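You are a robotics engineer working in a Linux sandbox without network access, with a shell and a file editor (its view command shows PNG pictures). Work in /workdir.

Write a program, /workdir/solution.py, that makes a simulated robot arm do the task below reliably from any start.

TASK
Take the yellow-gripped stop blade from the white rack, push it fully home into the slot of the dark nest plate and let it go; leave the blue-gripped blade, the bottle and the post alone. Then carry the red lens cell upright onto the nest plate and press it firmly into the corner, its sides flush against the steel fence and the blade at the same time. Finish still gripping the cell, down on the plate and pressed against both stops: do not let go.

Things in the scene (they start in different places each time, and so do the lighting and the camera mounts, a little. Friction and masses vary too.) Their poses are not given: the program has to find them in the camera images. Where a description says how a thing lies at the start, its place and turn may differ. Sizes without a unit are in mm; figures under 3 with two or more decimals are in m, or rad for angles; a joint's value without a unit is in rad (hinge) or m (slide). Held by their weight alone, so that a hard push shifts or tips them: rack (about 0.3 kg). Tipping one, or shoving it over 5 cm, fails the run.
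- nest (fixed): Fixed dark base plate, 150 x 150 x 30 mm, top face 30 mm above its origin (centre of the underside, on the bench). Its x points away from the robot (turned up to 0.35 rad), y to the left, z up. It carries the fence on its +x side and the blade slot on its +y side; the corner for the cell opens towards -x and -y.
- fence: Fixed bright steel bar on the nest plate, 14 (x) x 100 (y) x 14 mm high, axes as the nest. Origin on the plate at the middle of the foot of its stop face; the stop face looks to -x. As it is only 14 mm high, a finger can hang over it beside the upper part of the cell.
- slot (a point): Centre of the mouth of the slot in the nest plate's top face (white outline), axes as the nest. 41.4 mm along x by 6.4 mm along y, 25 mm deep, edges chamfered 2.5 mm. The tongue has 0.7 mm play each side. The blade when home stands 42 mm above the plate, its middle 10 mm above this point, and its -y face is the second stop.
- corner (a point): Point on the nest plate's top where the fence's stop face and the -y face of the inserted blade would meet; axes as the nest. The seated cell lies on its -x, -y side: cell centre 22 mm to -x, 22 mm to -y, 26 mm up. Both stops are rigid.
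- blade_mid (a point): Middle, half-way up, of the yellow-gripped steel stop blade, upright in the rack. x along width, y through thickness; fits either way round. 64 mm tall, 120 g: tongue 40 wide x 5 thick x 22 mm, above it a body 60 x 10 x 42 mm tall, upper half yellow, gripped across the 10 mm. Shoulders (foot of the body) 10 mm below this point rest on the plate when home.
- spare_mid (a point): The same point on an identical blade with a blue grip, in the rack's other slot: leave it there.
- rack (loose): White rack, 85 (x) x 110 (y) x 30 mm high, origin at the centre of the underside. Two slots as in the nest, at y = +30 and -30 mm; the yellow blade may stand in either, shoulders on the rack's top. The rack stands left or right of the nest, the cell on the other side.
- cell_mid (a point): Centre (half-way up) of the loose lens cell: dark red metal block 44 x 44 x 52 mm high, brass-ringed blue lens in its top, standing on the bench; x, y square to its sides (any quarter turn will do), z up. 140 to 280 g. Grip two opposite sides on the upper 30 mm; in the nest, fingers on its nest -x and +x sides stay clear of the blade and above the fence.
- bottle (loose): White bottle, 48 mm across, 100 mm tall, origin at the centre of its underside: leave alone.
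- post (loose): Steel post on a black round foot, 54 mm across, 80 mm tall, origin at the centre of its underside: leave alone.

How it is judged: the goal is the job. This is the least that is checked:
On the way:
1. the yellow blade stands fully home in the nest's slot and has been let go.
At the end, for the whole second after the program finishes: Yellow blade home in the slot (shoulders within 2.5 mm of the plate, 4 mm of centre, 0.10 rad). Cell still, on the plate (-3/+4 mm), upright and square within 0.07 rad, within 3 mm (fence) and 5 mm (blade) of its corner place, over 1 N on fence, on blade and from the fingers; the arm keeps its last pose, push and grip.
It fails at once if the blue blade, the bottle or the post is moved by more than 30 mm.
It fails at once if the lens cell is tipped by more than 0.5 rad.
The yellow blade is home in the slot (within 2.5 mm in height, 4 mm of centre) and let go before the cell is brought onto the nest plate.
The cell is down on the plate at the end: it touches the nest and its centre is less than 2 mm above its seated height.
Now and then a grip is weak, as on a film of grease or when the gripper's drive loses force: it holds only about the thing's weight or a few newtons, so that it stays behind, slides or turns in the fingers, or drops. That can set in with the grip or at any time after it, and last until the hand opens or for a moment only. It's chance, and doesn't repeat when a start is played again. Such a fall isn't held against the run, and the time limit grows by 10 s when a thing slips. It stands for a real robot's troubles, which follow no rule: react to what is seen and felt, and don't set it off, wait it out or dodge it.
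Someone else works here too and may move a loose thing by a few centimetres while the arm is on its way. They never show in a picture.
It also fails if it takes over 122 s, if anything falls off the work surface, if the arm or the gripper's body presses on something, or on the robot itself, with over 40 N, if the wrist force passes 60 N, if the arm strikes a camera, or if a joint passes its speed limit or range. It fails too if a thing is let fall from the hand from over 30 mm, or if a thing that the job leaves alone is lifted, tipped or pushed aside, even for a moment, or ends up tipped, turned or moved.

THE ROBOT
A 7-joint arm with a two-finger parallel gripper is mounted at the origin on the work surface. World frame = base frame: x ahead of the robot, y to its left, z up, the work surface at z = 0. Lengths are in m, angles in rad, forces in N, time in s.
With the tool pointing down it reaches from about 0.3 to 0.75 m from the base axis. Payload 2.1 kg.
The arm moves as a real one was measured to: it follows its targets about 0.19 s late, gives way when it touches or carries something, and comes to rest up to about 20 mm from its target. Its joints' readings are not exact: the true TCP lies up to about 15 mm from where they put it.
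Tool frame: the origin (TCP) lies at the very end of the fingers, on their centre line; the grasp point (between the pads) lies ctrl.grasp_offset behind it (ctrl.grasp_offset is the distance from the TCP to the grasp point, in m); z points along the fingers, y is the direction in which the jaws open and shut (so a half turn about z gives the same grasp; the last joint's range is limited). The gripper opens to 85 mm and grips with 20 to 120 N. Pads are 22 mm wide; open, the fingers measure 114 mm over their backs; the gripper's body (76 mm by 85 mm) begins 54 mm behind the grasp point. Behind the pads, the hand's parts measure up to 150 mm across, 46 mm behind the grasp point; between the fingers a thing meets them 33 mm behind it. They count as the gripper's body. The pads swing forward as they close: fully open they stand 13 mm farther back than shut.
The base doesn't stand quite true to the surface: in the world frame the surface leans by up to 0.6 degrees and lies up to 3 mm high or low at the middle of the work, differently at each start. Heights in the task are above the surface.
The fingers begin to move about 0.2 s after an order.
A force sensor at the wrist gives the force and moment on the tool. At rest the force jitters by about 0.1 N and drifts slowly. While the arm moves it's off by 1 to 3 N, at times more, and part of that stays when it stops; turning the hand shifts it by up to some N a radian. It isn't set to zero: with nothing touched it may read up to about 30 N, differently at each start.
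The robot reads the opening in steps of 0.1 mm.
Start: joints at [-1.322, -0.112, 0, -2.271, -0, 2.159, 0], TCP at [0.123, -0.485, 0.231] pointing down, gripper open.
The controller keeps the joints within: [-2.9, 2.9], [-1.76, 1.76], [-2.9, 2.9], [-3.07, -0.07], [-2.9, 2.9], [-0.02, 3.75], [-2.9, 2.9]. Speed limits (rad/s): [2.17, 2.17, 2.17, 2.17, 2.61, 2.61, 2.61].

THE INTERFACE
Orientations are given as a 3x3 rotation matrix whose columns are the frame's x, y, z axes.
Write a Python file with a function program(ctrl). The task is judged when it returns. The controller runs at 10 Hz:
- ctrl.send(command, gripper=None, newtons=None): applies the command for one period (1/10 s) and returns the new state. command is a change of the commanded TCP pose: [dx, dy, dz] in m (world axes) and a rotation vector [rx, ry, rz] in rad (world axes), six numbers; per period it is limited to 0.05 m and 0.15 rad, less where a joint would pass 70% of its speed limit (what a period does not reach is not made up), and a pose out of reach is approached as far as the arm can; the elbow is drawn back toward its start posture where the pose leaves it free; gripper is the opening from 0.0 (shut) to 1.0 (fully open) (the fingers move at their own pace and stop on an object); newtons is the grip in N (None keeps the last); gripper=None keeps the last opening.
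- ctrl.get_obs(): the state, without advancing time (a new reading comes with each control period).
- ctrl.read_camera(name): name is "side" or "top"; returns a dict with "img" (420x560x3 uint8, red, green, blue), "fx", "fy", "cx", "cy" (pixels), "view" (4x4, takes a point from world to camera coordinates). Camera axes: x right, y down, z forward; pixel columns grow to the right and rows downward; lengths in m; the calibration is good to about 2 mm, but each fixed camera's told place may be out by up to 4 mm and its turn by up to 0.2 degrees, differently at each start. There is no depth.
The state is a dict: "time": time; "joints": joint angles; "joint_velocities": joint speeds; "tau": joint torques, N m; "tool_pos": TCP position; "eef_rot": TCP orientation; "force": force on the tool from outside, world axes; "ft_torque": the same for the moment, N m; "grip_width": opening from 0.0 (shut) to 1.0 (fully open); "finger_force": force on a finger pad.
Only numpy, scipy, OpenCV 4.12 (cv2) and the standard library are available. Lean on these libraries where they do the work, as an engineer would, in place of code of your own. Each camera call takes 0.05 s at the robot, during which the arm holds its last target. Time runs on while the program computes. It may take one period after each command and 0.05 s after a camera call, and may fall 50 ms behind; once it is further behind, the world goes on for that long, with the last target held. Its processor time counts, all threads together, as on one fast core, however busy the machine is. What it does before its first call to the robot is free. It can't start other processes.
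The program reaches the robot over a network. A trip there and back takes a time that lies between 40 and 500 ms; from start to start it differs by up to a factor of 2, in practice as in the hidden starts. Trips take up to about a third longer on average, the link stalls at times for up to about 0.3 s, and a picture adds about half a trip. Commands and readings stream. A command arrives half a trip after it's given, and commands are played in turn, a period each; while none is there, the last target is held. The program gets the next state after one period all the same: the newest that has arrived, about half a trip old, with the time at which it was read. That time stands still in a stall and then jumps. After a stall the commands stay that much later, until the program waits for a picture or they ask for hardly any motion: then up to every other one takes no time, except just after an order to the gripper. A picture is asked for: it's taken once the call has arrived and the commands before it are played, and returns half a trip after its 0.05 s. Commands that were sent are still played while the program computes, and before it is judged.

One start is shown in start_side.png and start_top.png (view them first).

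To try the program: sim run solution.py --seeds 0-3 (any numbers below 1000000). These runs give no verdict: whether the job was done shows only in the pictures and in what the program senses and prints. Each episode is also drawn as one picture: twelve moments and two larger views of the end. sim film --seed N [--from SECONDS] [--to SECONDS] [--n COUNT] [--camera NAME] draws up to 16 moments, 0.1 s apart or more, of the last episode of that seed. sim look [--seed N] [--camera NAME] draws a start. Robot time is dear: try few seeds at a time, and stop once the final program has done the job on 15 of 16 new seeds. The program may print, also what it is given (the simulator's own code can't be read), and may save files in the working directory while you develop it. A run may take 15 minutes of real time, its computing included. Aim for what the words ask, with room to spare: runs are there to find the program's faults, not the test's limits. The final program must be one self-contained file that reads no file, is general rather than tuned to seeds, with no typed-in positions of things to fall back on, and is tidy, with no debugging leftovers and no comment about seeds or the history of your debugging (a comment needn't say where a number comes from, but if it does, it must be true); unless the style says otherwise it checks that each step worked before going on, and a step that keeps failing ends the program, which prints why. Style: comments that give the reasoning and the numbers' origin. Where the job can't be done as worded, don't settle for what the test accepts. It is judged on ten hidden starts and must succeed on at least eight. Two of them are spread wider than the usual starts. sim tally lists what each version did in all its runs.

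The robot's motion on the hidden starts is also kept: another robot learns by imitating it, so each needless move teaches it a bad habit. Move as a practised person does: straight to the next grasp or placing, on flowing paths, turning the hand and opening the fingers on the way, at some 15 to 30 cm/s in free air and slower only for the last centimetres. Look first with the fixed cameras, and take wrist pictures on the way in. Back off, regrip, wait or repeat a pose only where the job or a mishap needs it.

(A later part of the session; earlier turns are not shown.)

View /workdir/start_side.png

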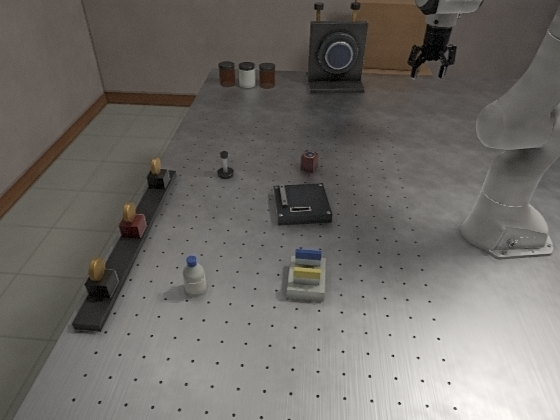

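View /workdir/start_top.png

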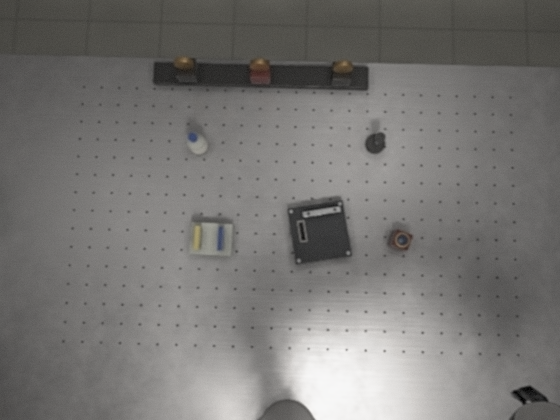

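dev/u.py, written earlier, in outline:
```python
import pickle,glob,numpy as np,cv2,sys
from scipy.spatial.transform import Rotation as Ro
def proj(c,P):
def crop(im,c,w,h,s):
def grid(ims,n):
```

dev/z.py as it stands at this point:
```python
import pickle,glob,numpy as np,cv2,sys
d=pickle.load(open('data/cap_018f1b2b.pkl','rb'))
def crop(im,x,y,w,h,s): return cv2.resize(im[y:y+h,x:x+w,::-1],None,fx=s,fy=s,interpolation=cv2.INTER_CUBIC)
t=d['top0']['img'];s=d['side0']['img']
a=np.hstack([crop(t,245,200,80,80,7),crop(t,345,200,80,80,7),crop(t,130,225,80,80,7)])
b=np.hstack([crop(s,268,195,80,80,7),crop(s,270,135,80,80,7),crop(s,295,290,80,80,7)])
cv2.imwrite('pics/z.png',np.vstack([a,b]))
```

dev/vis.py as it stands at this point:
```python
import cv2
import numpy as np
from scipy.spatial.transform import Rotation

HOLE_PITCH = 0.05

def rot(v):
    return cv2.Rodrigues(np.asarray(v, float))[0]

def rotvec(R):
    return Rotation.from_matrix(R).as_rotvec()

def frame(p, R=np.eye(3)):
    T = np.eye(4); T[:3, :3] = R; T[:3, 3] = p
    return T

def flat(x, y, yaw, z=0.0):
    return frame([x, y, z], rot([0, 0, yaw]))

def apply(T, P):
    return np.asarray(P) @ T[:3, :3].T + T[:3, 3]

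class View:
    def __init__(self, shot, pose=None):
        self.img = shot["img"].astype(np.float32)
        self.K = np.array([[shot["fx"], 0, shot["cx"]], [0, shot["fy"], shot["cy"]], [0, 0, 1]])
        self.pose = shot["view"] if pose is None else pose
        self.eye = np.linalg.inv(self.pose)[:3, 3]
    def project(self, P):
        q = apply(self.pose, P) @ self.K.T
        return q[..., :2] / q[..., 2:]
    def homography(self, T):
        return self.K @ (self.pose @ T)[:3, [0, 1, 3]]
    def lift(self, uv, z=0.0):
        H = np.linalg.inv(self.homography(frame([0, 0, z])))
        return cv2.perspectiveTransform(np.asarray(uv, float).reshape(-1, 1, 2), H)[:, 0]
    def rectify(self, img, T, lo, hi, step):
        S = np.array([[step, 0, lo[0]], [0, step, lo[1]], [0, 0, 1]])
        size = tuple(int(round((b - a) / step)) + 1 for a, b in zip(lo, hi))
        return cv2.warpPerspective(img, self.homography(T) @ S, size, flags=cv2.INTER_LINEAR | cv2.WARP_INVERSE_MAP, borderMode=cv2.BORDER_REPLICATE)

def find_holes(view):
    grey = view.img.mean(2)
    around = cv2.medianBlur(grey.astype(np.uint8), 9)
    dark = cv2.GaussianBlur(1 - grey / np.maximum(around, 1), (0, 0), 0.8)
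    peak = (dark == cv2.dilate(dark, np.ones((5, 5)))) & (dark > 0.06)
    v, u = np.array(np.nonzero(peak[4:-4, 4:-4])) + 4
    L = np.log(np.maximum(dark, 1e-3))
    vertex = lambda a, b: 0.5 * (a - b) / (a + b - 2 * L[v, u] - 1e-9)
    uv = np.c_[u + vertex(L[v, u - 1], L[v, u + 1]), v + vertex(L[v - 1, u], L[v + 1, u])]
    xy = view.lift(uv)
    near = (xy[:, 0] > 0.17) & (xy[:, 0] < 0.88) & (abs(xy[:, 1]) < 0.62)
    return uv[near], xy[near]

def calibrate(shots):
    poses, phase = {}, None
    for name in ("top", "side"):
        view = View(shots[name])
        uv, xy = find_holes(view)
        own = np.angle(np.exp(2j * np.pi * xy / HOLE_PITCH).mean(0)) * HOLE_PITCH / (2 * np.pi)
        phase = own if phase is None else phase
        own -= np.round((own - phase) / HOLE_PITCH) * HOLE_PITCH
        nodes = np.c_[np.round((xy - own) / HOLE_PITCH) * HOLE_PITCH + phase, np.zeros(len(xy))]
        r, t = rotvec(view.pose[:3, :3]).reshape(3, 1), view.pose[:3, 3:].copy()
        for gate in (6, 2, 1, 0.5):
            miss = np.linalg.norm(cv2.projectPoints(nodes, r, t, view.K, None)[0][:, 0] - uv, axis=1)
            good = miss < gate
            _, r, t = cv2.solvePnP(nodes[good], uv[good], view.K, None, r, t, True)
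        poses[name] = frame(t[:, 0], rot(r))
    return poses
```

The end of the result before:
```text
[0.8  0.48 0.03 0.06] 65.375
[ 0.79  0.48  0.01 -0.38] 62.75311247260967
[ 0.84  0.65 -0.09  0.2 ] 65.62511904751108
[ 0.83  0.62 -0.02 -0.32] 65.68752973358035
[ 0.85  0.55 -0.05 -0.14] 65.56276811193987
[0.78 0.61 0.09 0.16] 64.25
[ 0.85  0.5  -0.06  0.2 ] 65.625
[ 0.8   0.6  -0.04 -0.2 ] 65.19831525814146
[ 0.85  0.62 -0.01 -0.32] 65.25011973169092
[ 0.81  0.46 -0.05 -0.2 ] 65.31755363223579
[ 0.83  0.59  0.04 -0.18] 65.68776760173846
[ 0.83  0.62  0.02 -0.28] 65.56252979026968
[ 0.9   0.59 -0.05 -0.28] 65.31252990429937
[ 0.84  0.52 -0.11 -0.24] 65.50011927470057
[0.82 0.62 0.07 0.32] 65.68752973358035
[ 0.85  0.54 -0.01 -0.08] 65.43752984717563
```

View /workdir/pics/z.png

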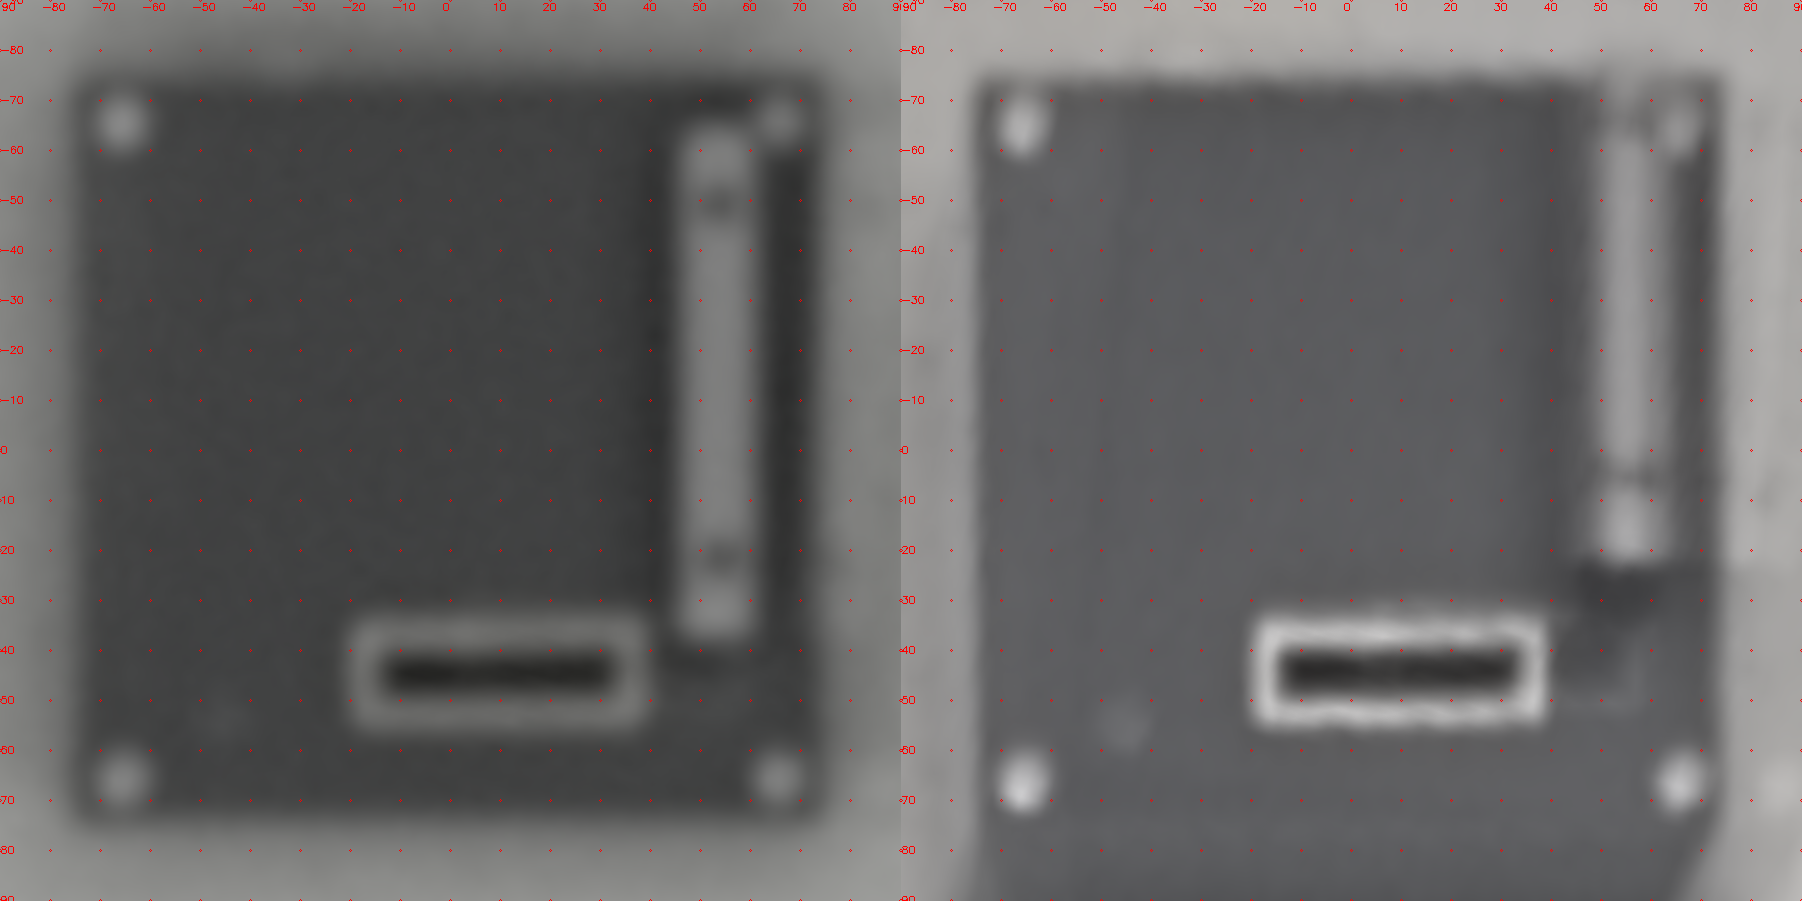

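```bash
cd /workdir; cat >> dev/vis.py <<'E'

import itertools
from scipy.optimize import least_squares
CORNERS = np.array(list(itertools.product((0, 1), repeat=3)))

def box(T, lo, hi):
    return apply(T, np.where(CORNERS, hi, lo))

def slab(T, x, y, hx, hy, z0, z1=None):
    return box(T, (x - hx, y - hy, z0), (x + hx, y + hy, z0 if z1 is None else z1))

def circle(T, x, y, z, r, n=16):
    a = np.arange(n) * 2 * np.pi / n
    return apply(T, np.c_[x + r * np.cos(a), y + r * np.sin(a), np.full(n, z)])

def shaded(view, name, corners):
    """the faces of a box that the camera sees"""
    parts = []
    mid = corners.mean(0)
    for axis in range(3):
        for end in (0, 1):
            face = corners[CORNERS[:, axis] == end]
            c = face.mean(0)
            if (c - mid) @ (view.eye - c) > 0:
                parts.append(((name, axis, end), face))
    return parts

SUB = 5
class Window:
    def __init__(self, view, points, margin, channels, blur, hide=(), keep=None):
        uv = view.project(points)
        h, w = view.img.shape[:2]
        self.lo = np.clip(np.floor(uv.min(0) - margin), 0, [w - 2, h - 2]).astype(int)
        hi = np.clip(np.ceil(uv.max(0) + margin), self.lo + 2, [w, h]).astype(int)
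        self.view, self.blur = view, blur
        self.w, self.h = hi - self.lo
        self.data = (view.img[self.lo[1]:hi[1], self.lo[0]:hi[0]].reshape(-1, 3) @ channels).astype(np.float32)
        v, u = np.mgrid[:self.h, :self.w]
        self.ramps = np.c_[u.ravel() / self.w - .5, v.ravel() / self.h - .5].astype(np.float32)
        self.pixel = np.kron(v * self.w + u, np.ones((SUB, SUB), int))
        self.use = np.ones(self.w * self.h, bool)
        if keep is not None:
            self.use &= self.cover([(1, p) for p in keep])[0][:, 1] > 0.5
        if len(hide):
            self.use &= self.cover([(1, p) for p in hide])[0][:, 1] < 0.1

    def cover(self, parts):
        names = {None: 0}
        canvas = np.zeros(self.pixel.shape, np.uint8)
        for name, points in parts:
            uv = (self.view.project(points) - self.lo + 0.5) * SUB - 0.5
            cv2.fillConvexPoly(canvas, cv2.convexHull(np.int32(np.round(uv * 16))), names.setdefault(name, len(names)), shift=4)
        n = len(names)
        share = np.bincount((self.pixel * n + canvas).ravel(), minlength=self.w * self.h * n).astype(np.float32) / SUB ** 2
        return cv2.GaussianBlur(share.reshape(self.h, self.w, n), (0, 0), self.blur).reshape(-1, n), names

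    def residual(self, parts):
        B = np.c_[self.cover(parts)[0], self.ramps][self.use]
        D = self.data[self.use]
        colours = np.linalg.solve(B.T @ B + 1e-2 * np.eye(B.shape[1]), B.T @ D)
        self.model = B @ colours
        return (D - self.model).ravel()

def fit(windows, model, x, steps, rounds=6):
    x, steps = np.array(x, float), np.array(steps)
    def residual(x):
        return np.concatenate([w.residual(model(w.view, x)) for w in windows])
    for _ in range(rounds):
        r = residual(x)
        J = np.array([(residual(x + d) - residual(x - d)) / 2 for d in np.diag(steps)]).T
        weight = 1 / (1 + (r / (3 * r.std())) ** 2)
        dx = np.linalg.lstsq(J.T @ (J * weight[:, None]), -J.T @ (r * weight), rcond=None)[0]
        x += dx * steps
        if abs(dx).max() < 0.1:
            break
    r = residual(x)
    total = sum(((w.data[w.use] - w.data[w.use].mean(0)) ** 2).sum() for w in windows)
    return x, 1 - r @ r / total

GREY = np.full((3, 1), 1 / 3)
CHROMA = np.array([[.5, .5, -1], [1, -1, 0]]).T
RGB = np.eye(3)
BLUR = {'top': 1.0, 'side': 0.5}

def nest_model(view, x):
    T = flat(*x[:3], 0.03)
    sx, sy, fx, fy = (.010, .045, .052, -.014) if len(x) == 3 else x[3:]
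    parts = [('screw%d%d' % (i, j), circle(T, .066 * i, .066 * j, .001, .0045)) for i in (-1, 1) for j in (-1, 1)]
    parts += [('line', slab(T, sx, sy, .0275, .010, 0)), ('slot', slab(T, sx, sy, .0245, .007, 0))]
    return parts + shaded(view, 'fence', slab(T, fx, fy, .007, .05, 0, .014))

def rack_model(view, x):
    T = flat(*x[:3])
    parts = []
    for name, y in sorted([('yellow', 0), ('blue', .06)], key=lambda b: -np.linalg.norm(apply(T, [0, b[1], .06]) - view.eye)):
        parts += [(None, slab(T, 0, y, .03, .005, .03, .051))] + shaded(view, name, slab(T, 0, y, .03, .005, .051, .072))
    return parts

def cell_model(view, x):
    T = flat(*x[:3])
    return shaded(view, 'cell', slab(T, 0, 0, .022, .022, 0, .052)) + [('ring', circle(T, 0, 0, .053, .019)), ('lens', circle(T, 0, 0, .053, .015))]

def tint(img, colour):
    r, g, b = np.moveaxis(img, 2, 0)
    excess = {'yellow': np.minimum(r, g) - b - 0.5 * abs(r - g), 'blue': b - np.maximum(r, g), 'red': r - g - abs(g - b)}[colour]
    return excess / (img.max(2) + 20)

def blobs(view, colour, z, level=0.2):
    n, labels, stats, mids = cv2.connectedComponentsWithStats((tint(view.img, colour) > level).astype(np.uint8))
    out = []
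    for i in range(1, n):
        if stats[i, 4] >= 12:
            xy = view.lift(mids[i], z)[0]
            if 0.25 < np.hypot(*xy) < 0.82 and xy[0] > .2 and abs(xy[1]) < .55:
                out.append((stats[i, 4], xy))
    return sorted(out, key=lambda b: -b[0])

def find_nest(V):
    v = V['top']; step = .004; lo = np.array([.2, -.4])
    g = v.rectify(cv2.GaussianBlur(np.log(v.img.mean(2) + 5), (0, 0), 1), flat(0, 0, 0, .03), lo, (.86, .4), step)
    best = (-1,)
    for yaw in np.arange(-.7, .71, .07):
        t = np.ones((51, 51), np.float32)
        cv2.fillConvexPoly(t, cv2.convexHull(np.int32((slab(flat(0, 0, yaw), 0, 0, .075, .075, 0)[:, :2] / step + 25) * 16)), 0, shift=4)
        _, m, _, at = cv2.minMaxLoc(cv2.matchTemplate(g, t, cv2.TM_CCOEFF_NORMED))
        best = max(best, (m, *(lo + (np.array(at) + 25) * step), yaw))
    return np.array(best[1:])
E
cat > dev/t.py <<'E'
from u import *
from vis import *
import time
ims=[];st={}
def show(w):
    a=np.zeros((w.h*w.w,w.data.shape[1]));a[w.use]=w.model;o=[]
    for z in (w.data,a):
        z=z.reshape(w.h,w.w,-1);z=np.repeat(z,3,2)*1.3 if z.shape[2]==1 else np.dstack([128-z[...,0],128+0*z[...,0],128+z[...,1]]) if z.shape[2]==2 else z[...,::-1]
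        o.append(cv2.resize(np.clip(z,0,255).astype(np.uint8),(160,160),interpolation=cv2.INTER_NEAREST))
    return np.hstack(o)
for f in sorted(glob.glob('data/cap*')):
    d=pickle.load(open(f,'rb'));sh={n:d[n+'0'] for n in('top','side')};t0=time.process_time();ps=calibrate(sh);V={n:View(sh[n],ps[n]) for n in sh}
    t1=time.process_time();x=find_nest(V);t2=time.process_time()
    def nw(n,x,blur=None):
        T=flat(*x[:3],.03);p=slab(T,0,0,.071,.071,0);return Window(V[n],p,1,GREY,blur or BLUR[n],keep=[p])
    x,q=fit([nw('top',x,1.5)],nest_model,x,[.002,.002,.03]);t3=time.process_time()
    r=[]
    for n in V:
        w=nw(n,x);r.append(fit([w],nest_model,x,[.001,.001,.015]));ims.append(show(w))
    xf=fit([nw(n,x) for n in V],nest_model,np.r_[x,.01,.045,.052,-.014],[.001,.001,.015]+[.001]*4)[0]
    st.setdefault('geo',[]).append(xf[3:]*1e3)
    st.setdefault('nest',[]).append(np.r_[(r[0][0]-r[1][0])*1e3,r[0][1],r[1][1]])
    Y=blobs(V['side'],'yellow',.063);B=blobs(V['side'],'blue',.063);C=blobs(V['side'],'red',.03)
    y=Y[0][1];b=min(B,key=lambda b:abs(np.linalg.norm(b[1]-y)-.06))[1];x0=np.r_[y,np.arctan2(*(b-y)[::-1])-np.pi/2];r=[]
    for n in V:
        w=Window(V[n],slab(flat(*x0),0,.03,.03,.035,.05,.072),5,CHROMA,BLUR[n]+.2);r.append(fit([w],rack_model,x0,[.001,.001,.03]));ims.append(show(w))
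    st.setdefault('rack',[]).append(np.r_[(r[0][0]-r[1][0])*1e3,r[0][1],r[1][1]]);xr=r[1][0]
    c=C[0][1];r=[]
    for n in ('side','top'):
        w=Window(V[n],slab(flat(*c,0),0,0,.03,.03,0,.052),4,CHROMA,BLUR[n]+.2)
        x0=min([np.r_[c,a] for a in np.arange(0,1.57,.26)],key=lambda x:(w.residual(cell_model(V[n],x))**2).sum()) if n=='side' else r[0][0]
        r.append(fit([w],cell_model,x0,[.001,.001,.05]));ims.append(show(w))
    st.setdefault('cell',[]).append(np.r_[(r[1][0]-r[0][0])*1e3,r[1][1],r[0][1]])
    print(f[9:13],x,xr,r[0][0],[[int(b[0]) for b in L] for L in(Y,B,C)],np.diff([t0,t1,t2,t3,time.process_time()]))
for k,v in st.items():print(k);print(np.array(v).T)
cv2.imwrite('pics/z.png',grid(ims[:54],6))
E
OMP_NUM_THREADS=1 python3 dev/t.py
```

View /workdir/pics/z.png

```text
018f [0.48 0.03 0.07] [ 0.48 -0.27 -0.21] [0.41 0.38 1.36] [[80], [132], [357]] [0.04 0.02 0.04 0.34]
0a97 [ 0.5  -0.   -0.32] [ 0.46  0.25 -3.23] [ 0.45 -0.3   0.29] [[248], [196, 34], [163]] [0.04 0.01 0.03 0.26]
11b8 [ 0.65 -0.09  0.19] [ 0.6   0.25 -2.89] [ 0.4  -0.28 -0.  ] [[119], [197, 71], [176]] [0.04 0.02 0.02 0.26]
1ee4 [ 0.62 -0.02 -0.34] [ 0.57  0.31 -3.36] [ 0.58 -0.31  0.55] [[242], [145, 71], [100]] [0.03 0.01 0.02 0.31]
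3e14 [ 0.55 -0.04 -0.15] [ 0.44  0.17 -0.28] [ 0.53 -0.26  0.3 ] [[165], [243, 87], [183]] [0.04 0.01 0.02 0.26]
414d [0.63 0.09 0.25] [0.59 0.35 0.15] [ 0.57 -0.33  1.49] [[195], [319, 64], [118]] [0.03 0.01 0.04 0.32]
Traceback (most recent call last):
  File "/workdir/dev/t.py", line 28, in <module>
    c=C[0][1];r=[]
      ~^^^
IndexError: list index out of range
```

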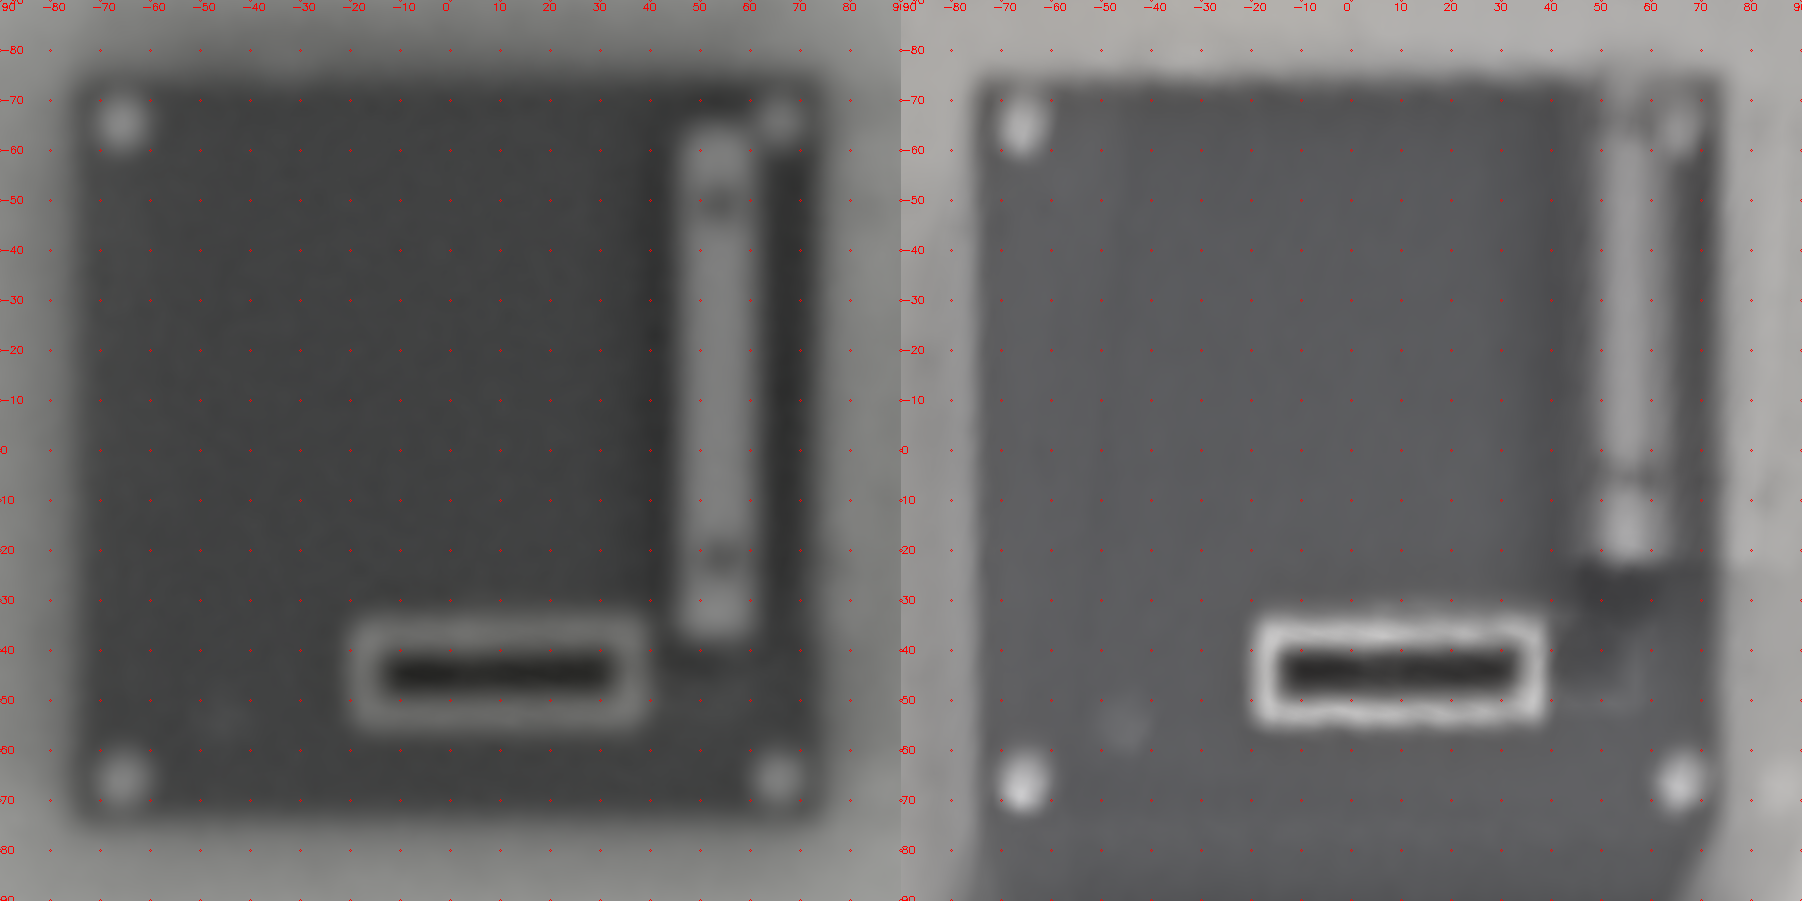

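```bash
cd /workdir; cat > dev/v2.py <<'E'
from u import *
for n,sl in(('side',np.s_[110:400,130:430]),('top',np.s_[90:330,90:480])):
    ims=[cv2.resize(pickle.load(open(f,'rb'))[n+'0']['img'][sl][...,::-1],None,fx=1.3,fy=1.3) for f in sorted(glob.glob('data/cap*'))]
    cv2.imwrite('pics/m_%s.png'%n,grid(ims,4))
E
python3 dev/v2.py
```

View /workdir/pics/m_side.png

View /workdir/pics/m_top.png

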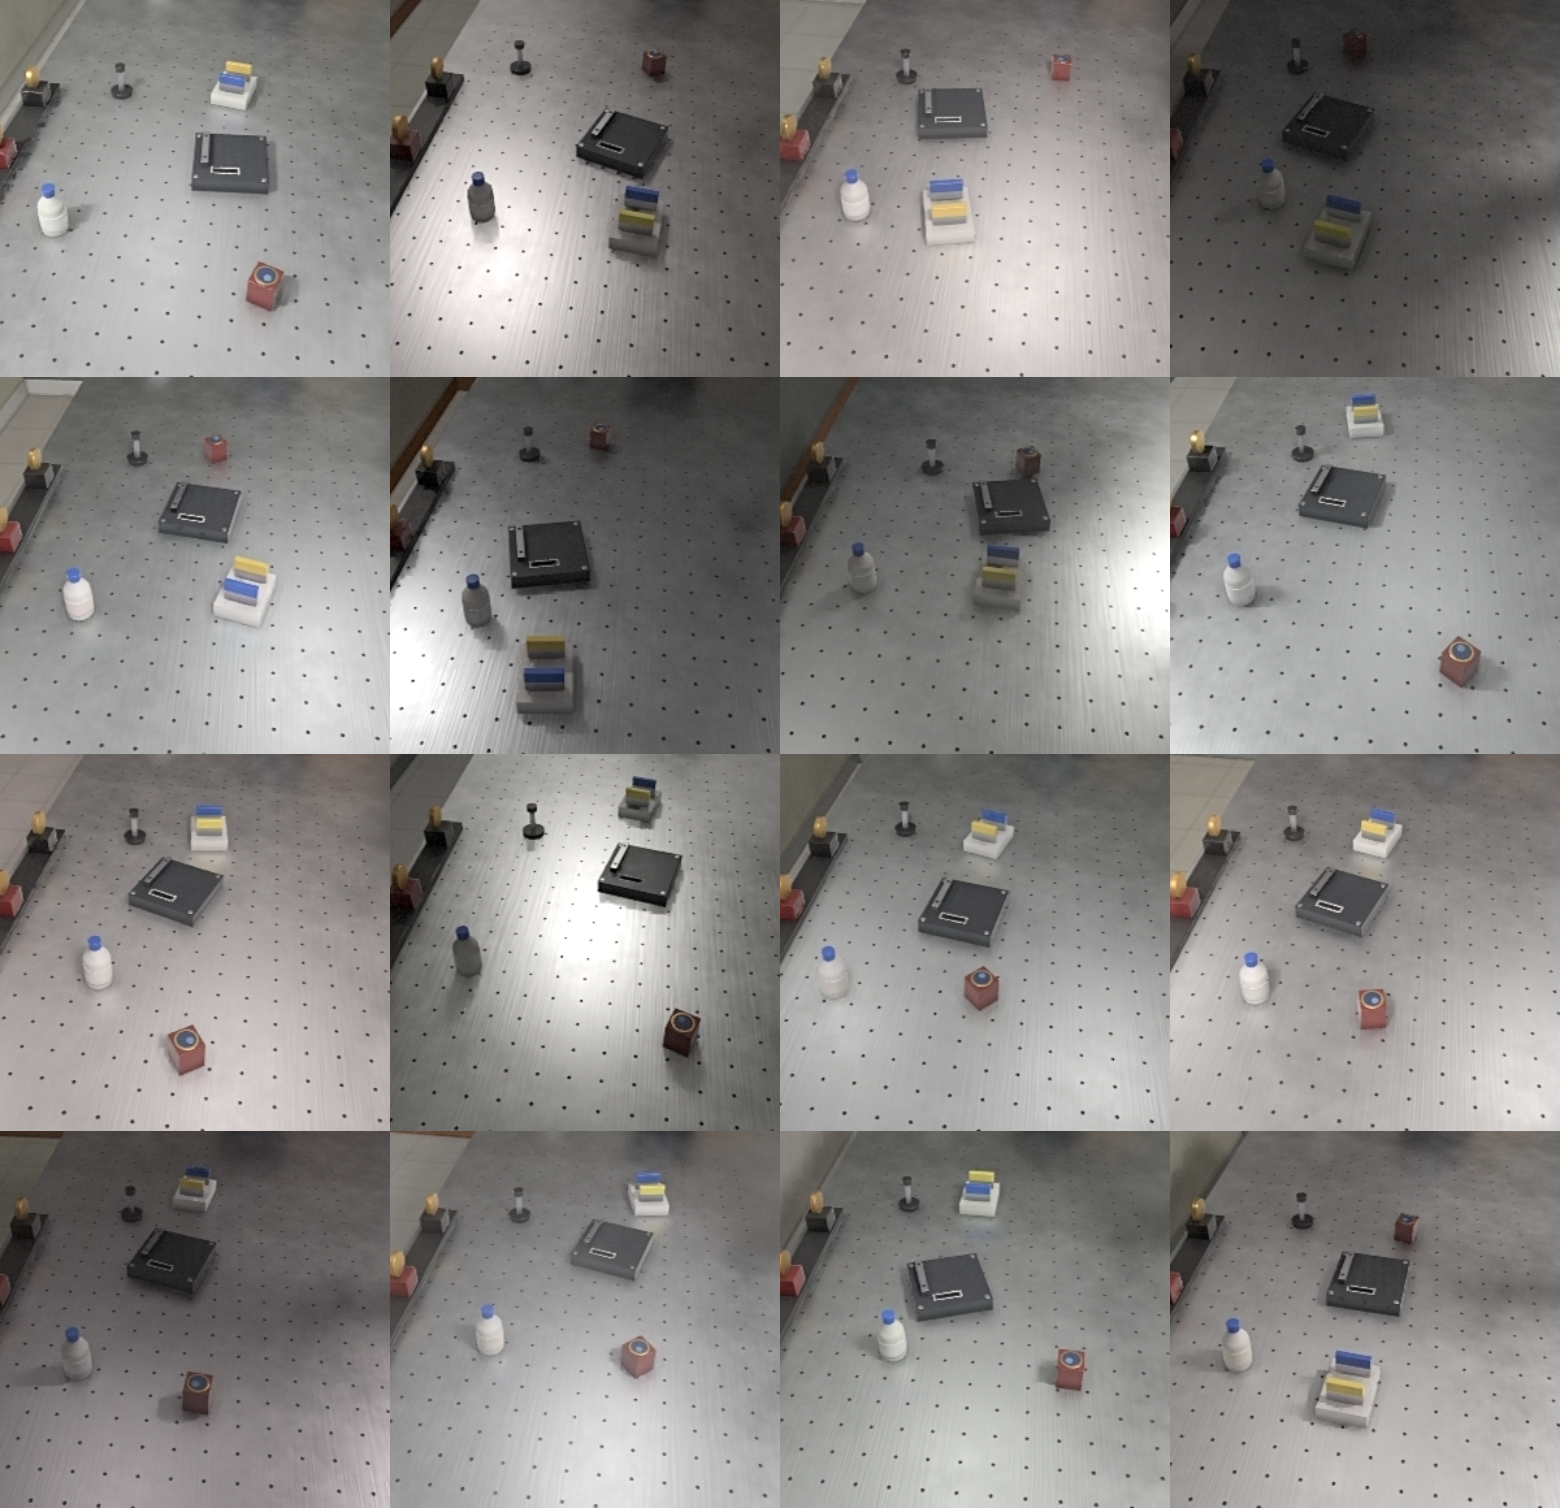

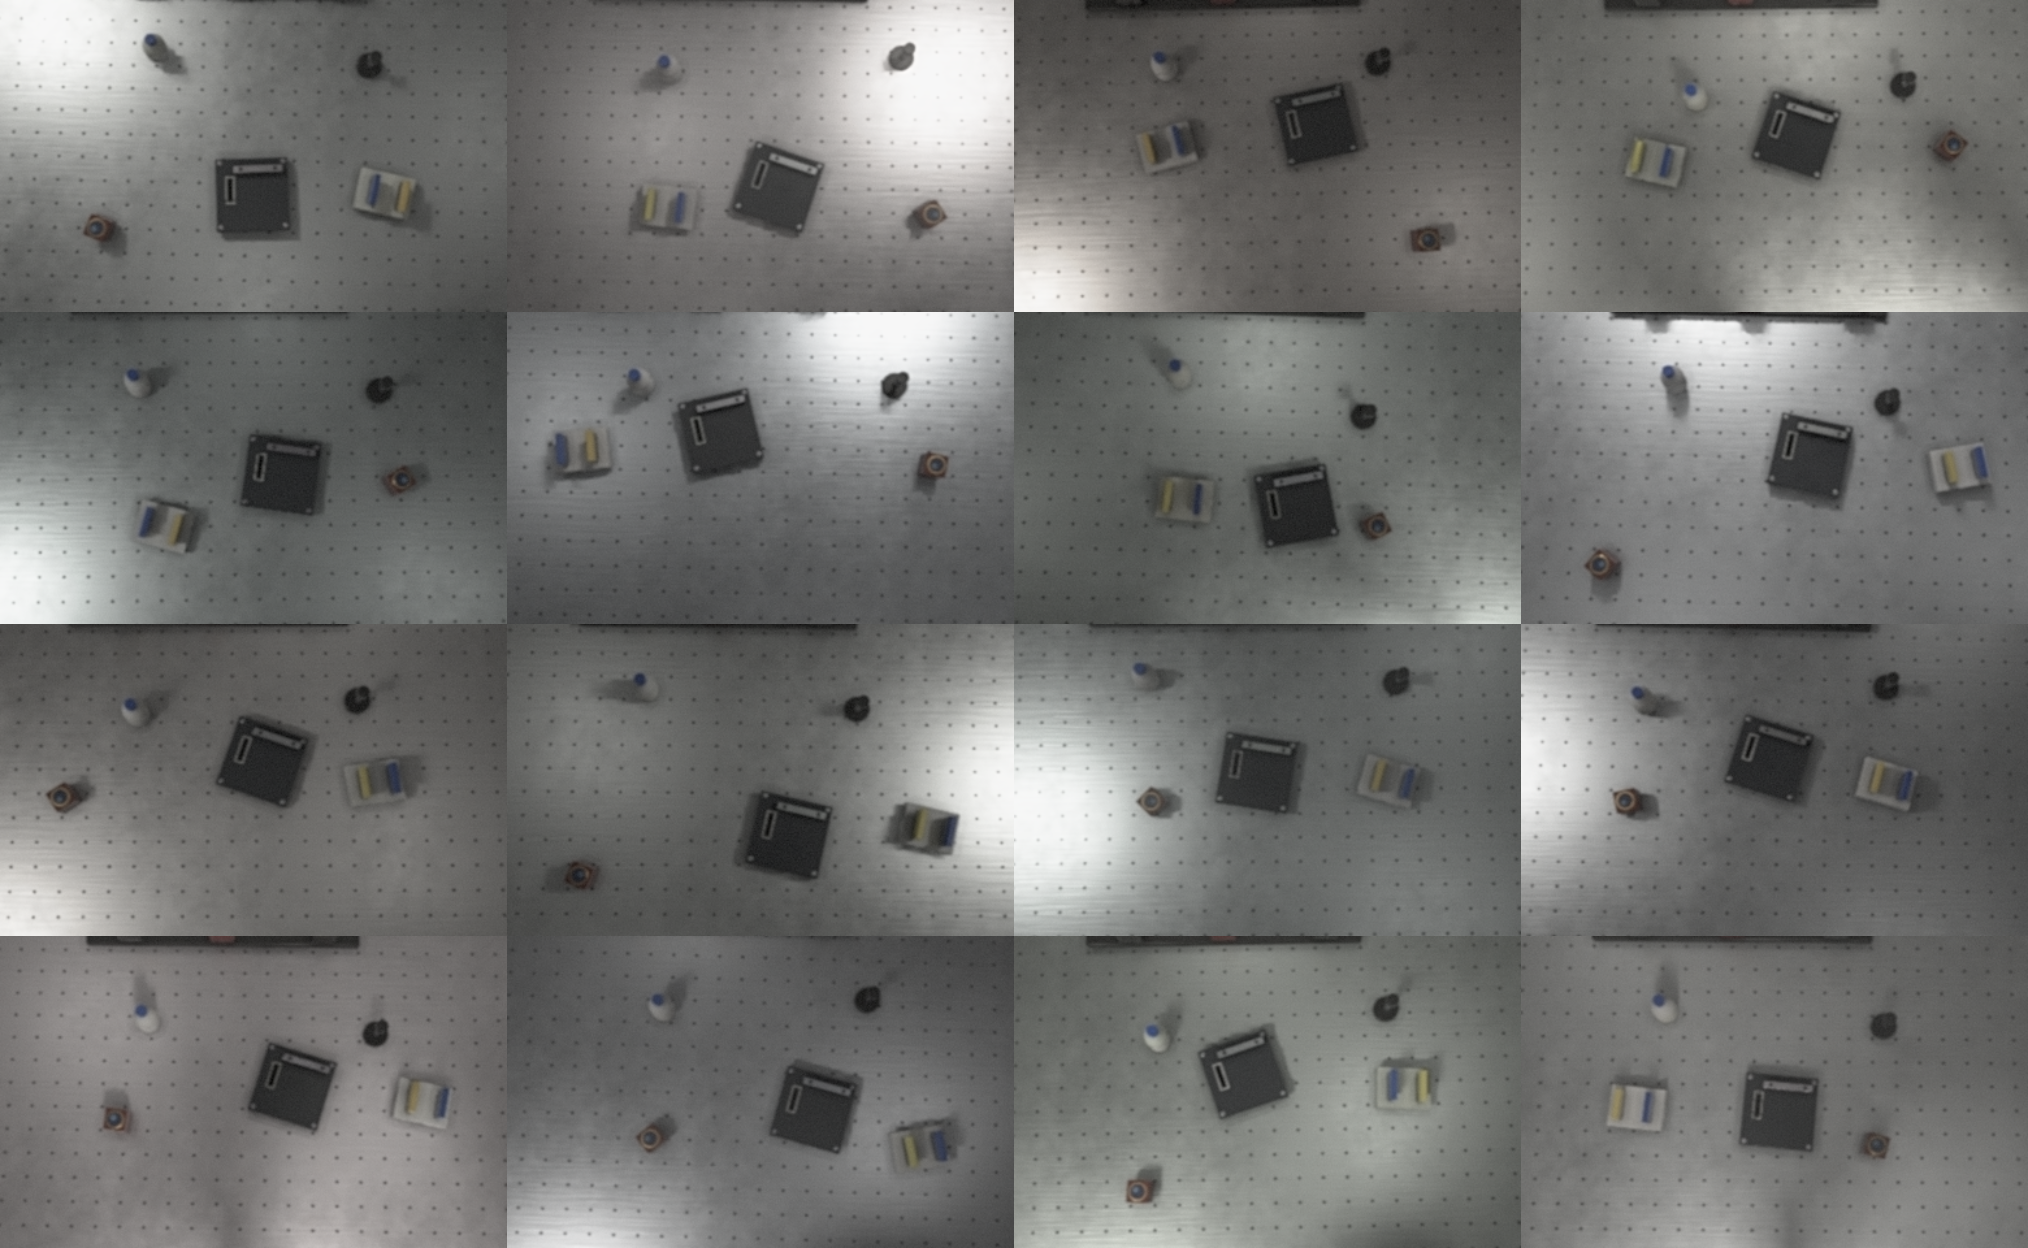

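```bash
cd /workdir; python3 - <<'E'
s=open('dev/vis.py').read()
s=s.replace('''        self.eye = np.linalg.inv(self.pose)[:3, 3]
''','''        self.eye = np.linalg.inv(self.pose)[:3, 3]
        bench = self.img[140:380:4, 150:420:4].reshape(-1, 3) + 1
        self.img /= np.median(bench / bench.mean(1, keepdims=True), axis=0)
''')
a=s.index('def blobs');b=s.index('def find_nest')
s=s[:a]+'''def colour_map(views, colour, z, size):
    lo, step = np.array([.2, -.6]), .004
    maps = [v.rectify(tint(v.img, colour), flat(0, 0, 0, z), lo, (.84, .6), step) for v in views]
    score = cv2.GaussianBlur(np.mean(maps, 0), (0, 0), size / step)
    xy = lo + step * np.dstack(np.meshgrid(np.arange(score.shape[1]), np.arange(score.shape[0])))
    return xy.reshape(-1, 2), np.where(np.linalg.norm(xy, axis=2) < .82, score, -1).ravel()

def edge_shift(view, points, outside, reach):
    uv = view.project(points)
    n = view.project(outside) - uv
    n /= np.linalg.norm(n, axis=1, keepdims=True)
    grey = cv2.GaussianBlur(view.img.mean(2), (0, 0), 0.6)
    def sample(p):
        return cv2.remap(grey, p.astype(np.float32), None, cv2.INTER_CUBIC, borderMode=cv2.BORDER_REPLICATE)
    shifts = np.mgrid[-reach:reach + 1, -reach:reach + 1].reshape(2, -1).T
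    at = uv + shifts[:, None]
    light, dark = sample(at + 1.5 * n), sample(at - 1.5 * n)
    shift = shifts[((light - dark) / (light + dark + 10)).mean(1).argmax()]
    s = np.arange(-2.5, 2.51, 0.125)
    for _ in range(2):
        at = (uv + shift)[:, None] + s[:, None] * n[:, None]
        slope = sample(at + 0.75 * n[:, None]) - sample(at - 0.75 * n[:, None])
        top = slope.max(1)
        w = np.maximum(slope - 0.7 * top[:, None], 0) + 1e-9
        d = w @ s / w.sum(1)
        good = (top > 0.08 * sample(uv[None] + shift)[0] + 2) & (abs(d) < 2)
        sol = least_squares(lambda x: n[good] @ x - d[good], [0, 0], loss='cauchy', f_scale=0.3)
        shift = shift + sol.x
    return shift, good.mean(), (uv + shift, n, d - n @ sol.x, good)

'''+s[b:]
open('dev/vis.py','w').write(s)
s=open('dev/t.py').read()
s=s.replace("Y=blobs(V['side'],'yellow',.063);B=blobs(V['side'],'blue',.063);C=blobs(V['side'],'red',.03)","xy,Y=colour_map(V.values(),'yellow',.065,.008);B=colour_map(V.values(),'blue',.065,.008)[1];C=colour_map(V.values(),'red',.035,.014)[1]")
s=s.replace("y=Y[0][1];b=min(B,key=lambda b:abs(np.linalg.norm(b[1]-y)-.06))[1];","y=xy[Y.argmax()];B[abs(np.linalg.norm(xy-y,axis=1)-.06)>.02]=-1;b=xy[B.argmax()];")
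s=s.replace("c=C[0][1]","c=xy[C.argmax()]").replace("[[int(b[0]) for b in L] for L in(Y,B,C)]","np.array([Y.max(),Y[np.linalg.norm(xy-y,axis=1)>.06].max(),B.max(),C.max(),C[np.linalg.norm(xy-c,axis=1)>.06].max()])")
open('dev/t.py','w').write(s)
E
OMP_NUM_THREADS=1 python3 dev/t.py
```

View /workdir/pics/z.png

```text
018f [0.48 0.03 0.07] [ 0.48 -0.27 -0.2 ] [0.41 0.38 1.36] [0.18 0.02 0.22 0.13 0.03] [0.05 0.02 0.04 0.4 ]
0a97 [ 0.5  -0.   -0.32] [ 0.46  0.25 -3.25] [ 0.45 -0.3   0.29] [0.23 0.01 0.2  0.12 0.04] [0.05 0.01 0.03 0.39]
11b8 [ 0.65 -0.09  0.19] [ 0.6   0.25 -2.9 ] [ 0.4  -0.27  1.56] [0.16 0.01 0.2  0.15 0.05] [0.04 0.02 0.03 0.38]
1ee4 [ 0.62 -0.02 -0.34] [ 0.57  0.31 -3.37] [ 0.59 -0.32  0.54] [0.22 0.02 0.2  0.13 0.06] [0.05 0.02 0.03 0.48]
3e14 [ 0.55 -0.04 -0.15] [ 0.44  0.17 -0.27] [ 0.53 -0.26  0.3 ] [0.17 0.02 0.23 0.17 0.07] [0.04 0.01 0.02 0.3 ]
414d [0.63 0.09 0.25] [0.59 0.35 0.15] [ 0.57 -0.33  1.48] [0.18 0.01 0.21 0.12 0.05] [0.04 0.01 0.04 0.39]
4559 [ 0.5  -0.06  0.2 ] [ 0.51  0.2  -3.22] [ 0.46 -0.21  0.23] [0.18 0.01 0.15 0.08 0.02] [0.04 0.01 0.03 0.31]
57fd [ 0.6  -0.04 -0.2 ] [ 0.58 -0.32 -2.96] [0.38 0.4  1.17] [0.2  0.01 0.25 0.09 0.02] [0.04 0.01 0.04 0.39]
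6b67 [ 0.61 -0.01 -0.34] [ 0.57 -0.21 -3.01] [0.53 0.42 0.33] [0.23 0.01 0.25 0.1  0.02] [0.04 0.01 0.03 0.42]
751e [ 0.46 -0.05 -0.23] [ 0.49 -0.31 -3.4 ] [0.39 0.4  1.35] [0.21 0.01 0.2  0.09 0.02] [0.04 0.01 0.04 0.4 ]
7be7 [ 0.59  0.04 -0.17] [ 0.58 -0.21 -3.47] [0.52 0.28 0.27] [0.18 0.01 0.23 0.11 0.01] [0.04 0.02 0.03 0.56]
84ad [ 0.62  0.02 -0.29] [ 0.58 -0.2  -3.42] [0.52 0.34 0.15] [0.19 0.01 0.25 0.12 0.03] [0.05 0.02 0.03 0.43]
9baa [ 0.59 -0.06 -0.3 ] [ 0.57 -0.3  -3.36] [0.52 0.34 1.57] [0.19 0.01 0.19 0.06 0.02] [0.05 0.01 0.03 0.42]
a223 [ 0.52 -0.11 -0.25] [ 0.44 -0.3  -2.92] [0.45 0.25 0.1 ] [0.24 0.03 0.22 0.08 0.02] [0.04 0.02 0.04 0.4 ]
cda6 [0.61 0.07 0.31] [ 0.58 -0.3  -0.06] [0.38 0.32 1.45] [0.24 0.02 0.24 0.12 0.03] [0.05 0.01 0.03 0.39]
ef5b [ 0.54 -0.   -0.09] [ 0.55  0.32 -3.22] [ 0.47 -0.17  1.46] [0.19 0.02 0.2  0.11 0.04] [0.04 0.01 0.04 0.35]
geo
[[  8.79   9.05   9.27   9.84   9.97   8.99   9.29   8.9    9.62   8.47   9.22   9.68   9.87   9.81   9.05   9.46]
 [ 43.36  44.03  43.55  45.    43.1   44.11  44.27  43.85  43.26  43.86  43.66  43.34  44.56  44.38  43.23  43.8 ]
 [ 49.75  50.11  50.85  50.44  51.4   50.76  51.16  49.63  50.97  50.02  50.55  50.51  50.52  50.77  50.98  51.01]
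 [-12.73 -13.88 -13.44 -12.69 -13.71 -13.04 -12.61 -13.13 -13.98 -13.46 -13.45 -13.01 -12.63 -12.73 -13.93 -13.2 ]]
nest
[[ -1.07  -0.27  -0.68   0.26  -0.4   -1.47  -0.29  -0.32  -0.15  -0.43  -0.2    0.02  -0.47  -0.45  -1.68  -0.42]
 [  0.48  -0.21   0.17  -0.17   0.29  -0.63  -0.37   0.17   0.26  -1.17   0.31   0.26  -0.06   0.61  -0.31  -0.27]
 [-12.9    4.88  -0.09   9.12   2.07  -9.16  -4.15  -1.13   1.89   0.99   2.3    0.94   4.99   4.25 -13.26   1.41]
 [  0.83   0.92   0.85   0.91   0.81   0.88   0.87   0.86   0.84   0.85   0.87   0.85   0.85   0.85   0.88   0.88]
 [  0.72   0.84   0.72   0.74   0.74   0.8    0.77   0.74   0.81   0.87   0.79   0.78   0.75   0.79   0.73   0.75]]
rack
[[ -0.65  -0.    -0.46   0.44   0.32  -0.96  -0.31  -1.3   -0.38   0.34  -1.22  -0.8   -1.87   1.64  -0.17   1.31]
 [  0.64   2.43   2.17   1.47   1.75   0.2    2.74   2.82   0.02   1.75   0.9    1.06   2.87   2.04   1.98   1.36]
 [ 11.15   4.21   8.61   5.46  -2.56 -23.42 -11.43   1.17  12.74  22.07  24.82  14.12  19.24 -15.    -1.66 -23.86]
 [  0.96   0.97   0.97   0.96   0.96   0.97   0.95   0.98   0.97   0.97   0.96   0.96   0.97   0.97   0.97   0.98]
 [  0.97   0.95   0.97   0.95   0.96   0.96   0.95   0.97   0.97   0.96   0.96   0.97   0.96   0.97   0.96   0.96]]
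cell
[[   9.67   -1.91   -1.66  -11.03   -0.58   -0.57    0.51    8.23   -8.35    3.18    3.47   -1.48    1.8    -9.13   -0.66   -3.62]
 [   7.07   -3.17  -10.97    1.92   -4.51  -10.6     2.29    0.18    6.08   -0.72  -12.17    7.87    0.09    8.3     9.88   -7.47]
 [-250.34  -17.15    3.59  108.24  -46.98  -63.56 -195.72 -224.84  254.21 -146.77  -67.64   89.67  -43.47  257.25   43.41  261.54]
 [   0.36    0.4     0.5     0.4     0.52    0.9     0.36    0.3     0.35    0.32    0.47    0.44    0.28    0.4     0.36    0.35]
 [   0.71    0.73    0.77    0.71    0.74    0.77    0.7     0.63    0.66    0.54    0.56    0.72    0.52    0.6     0.65    0.7 ]]
```

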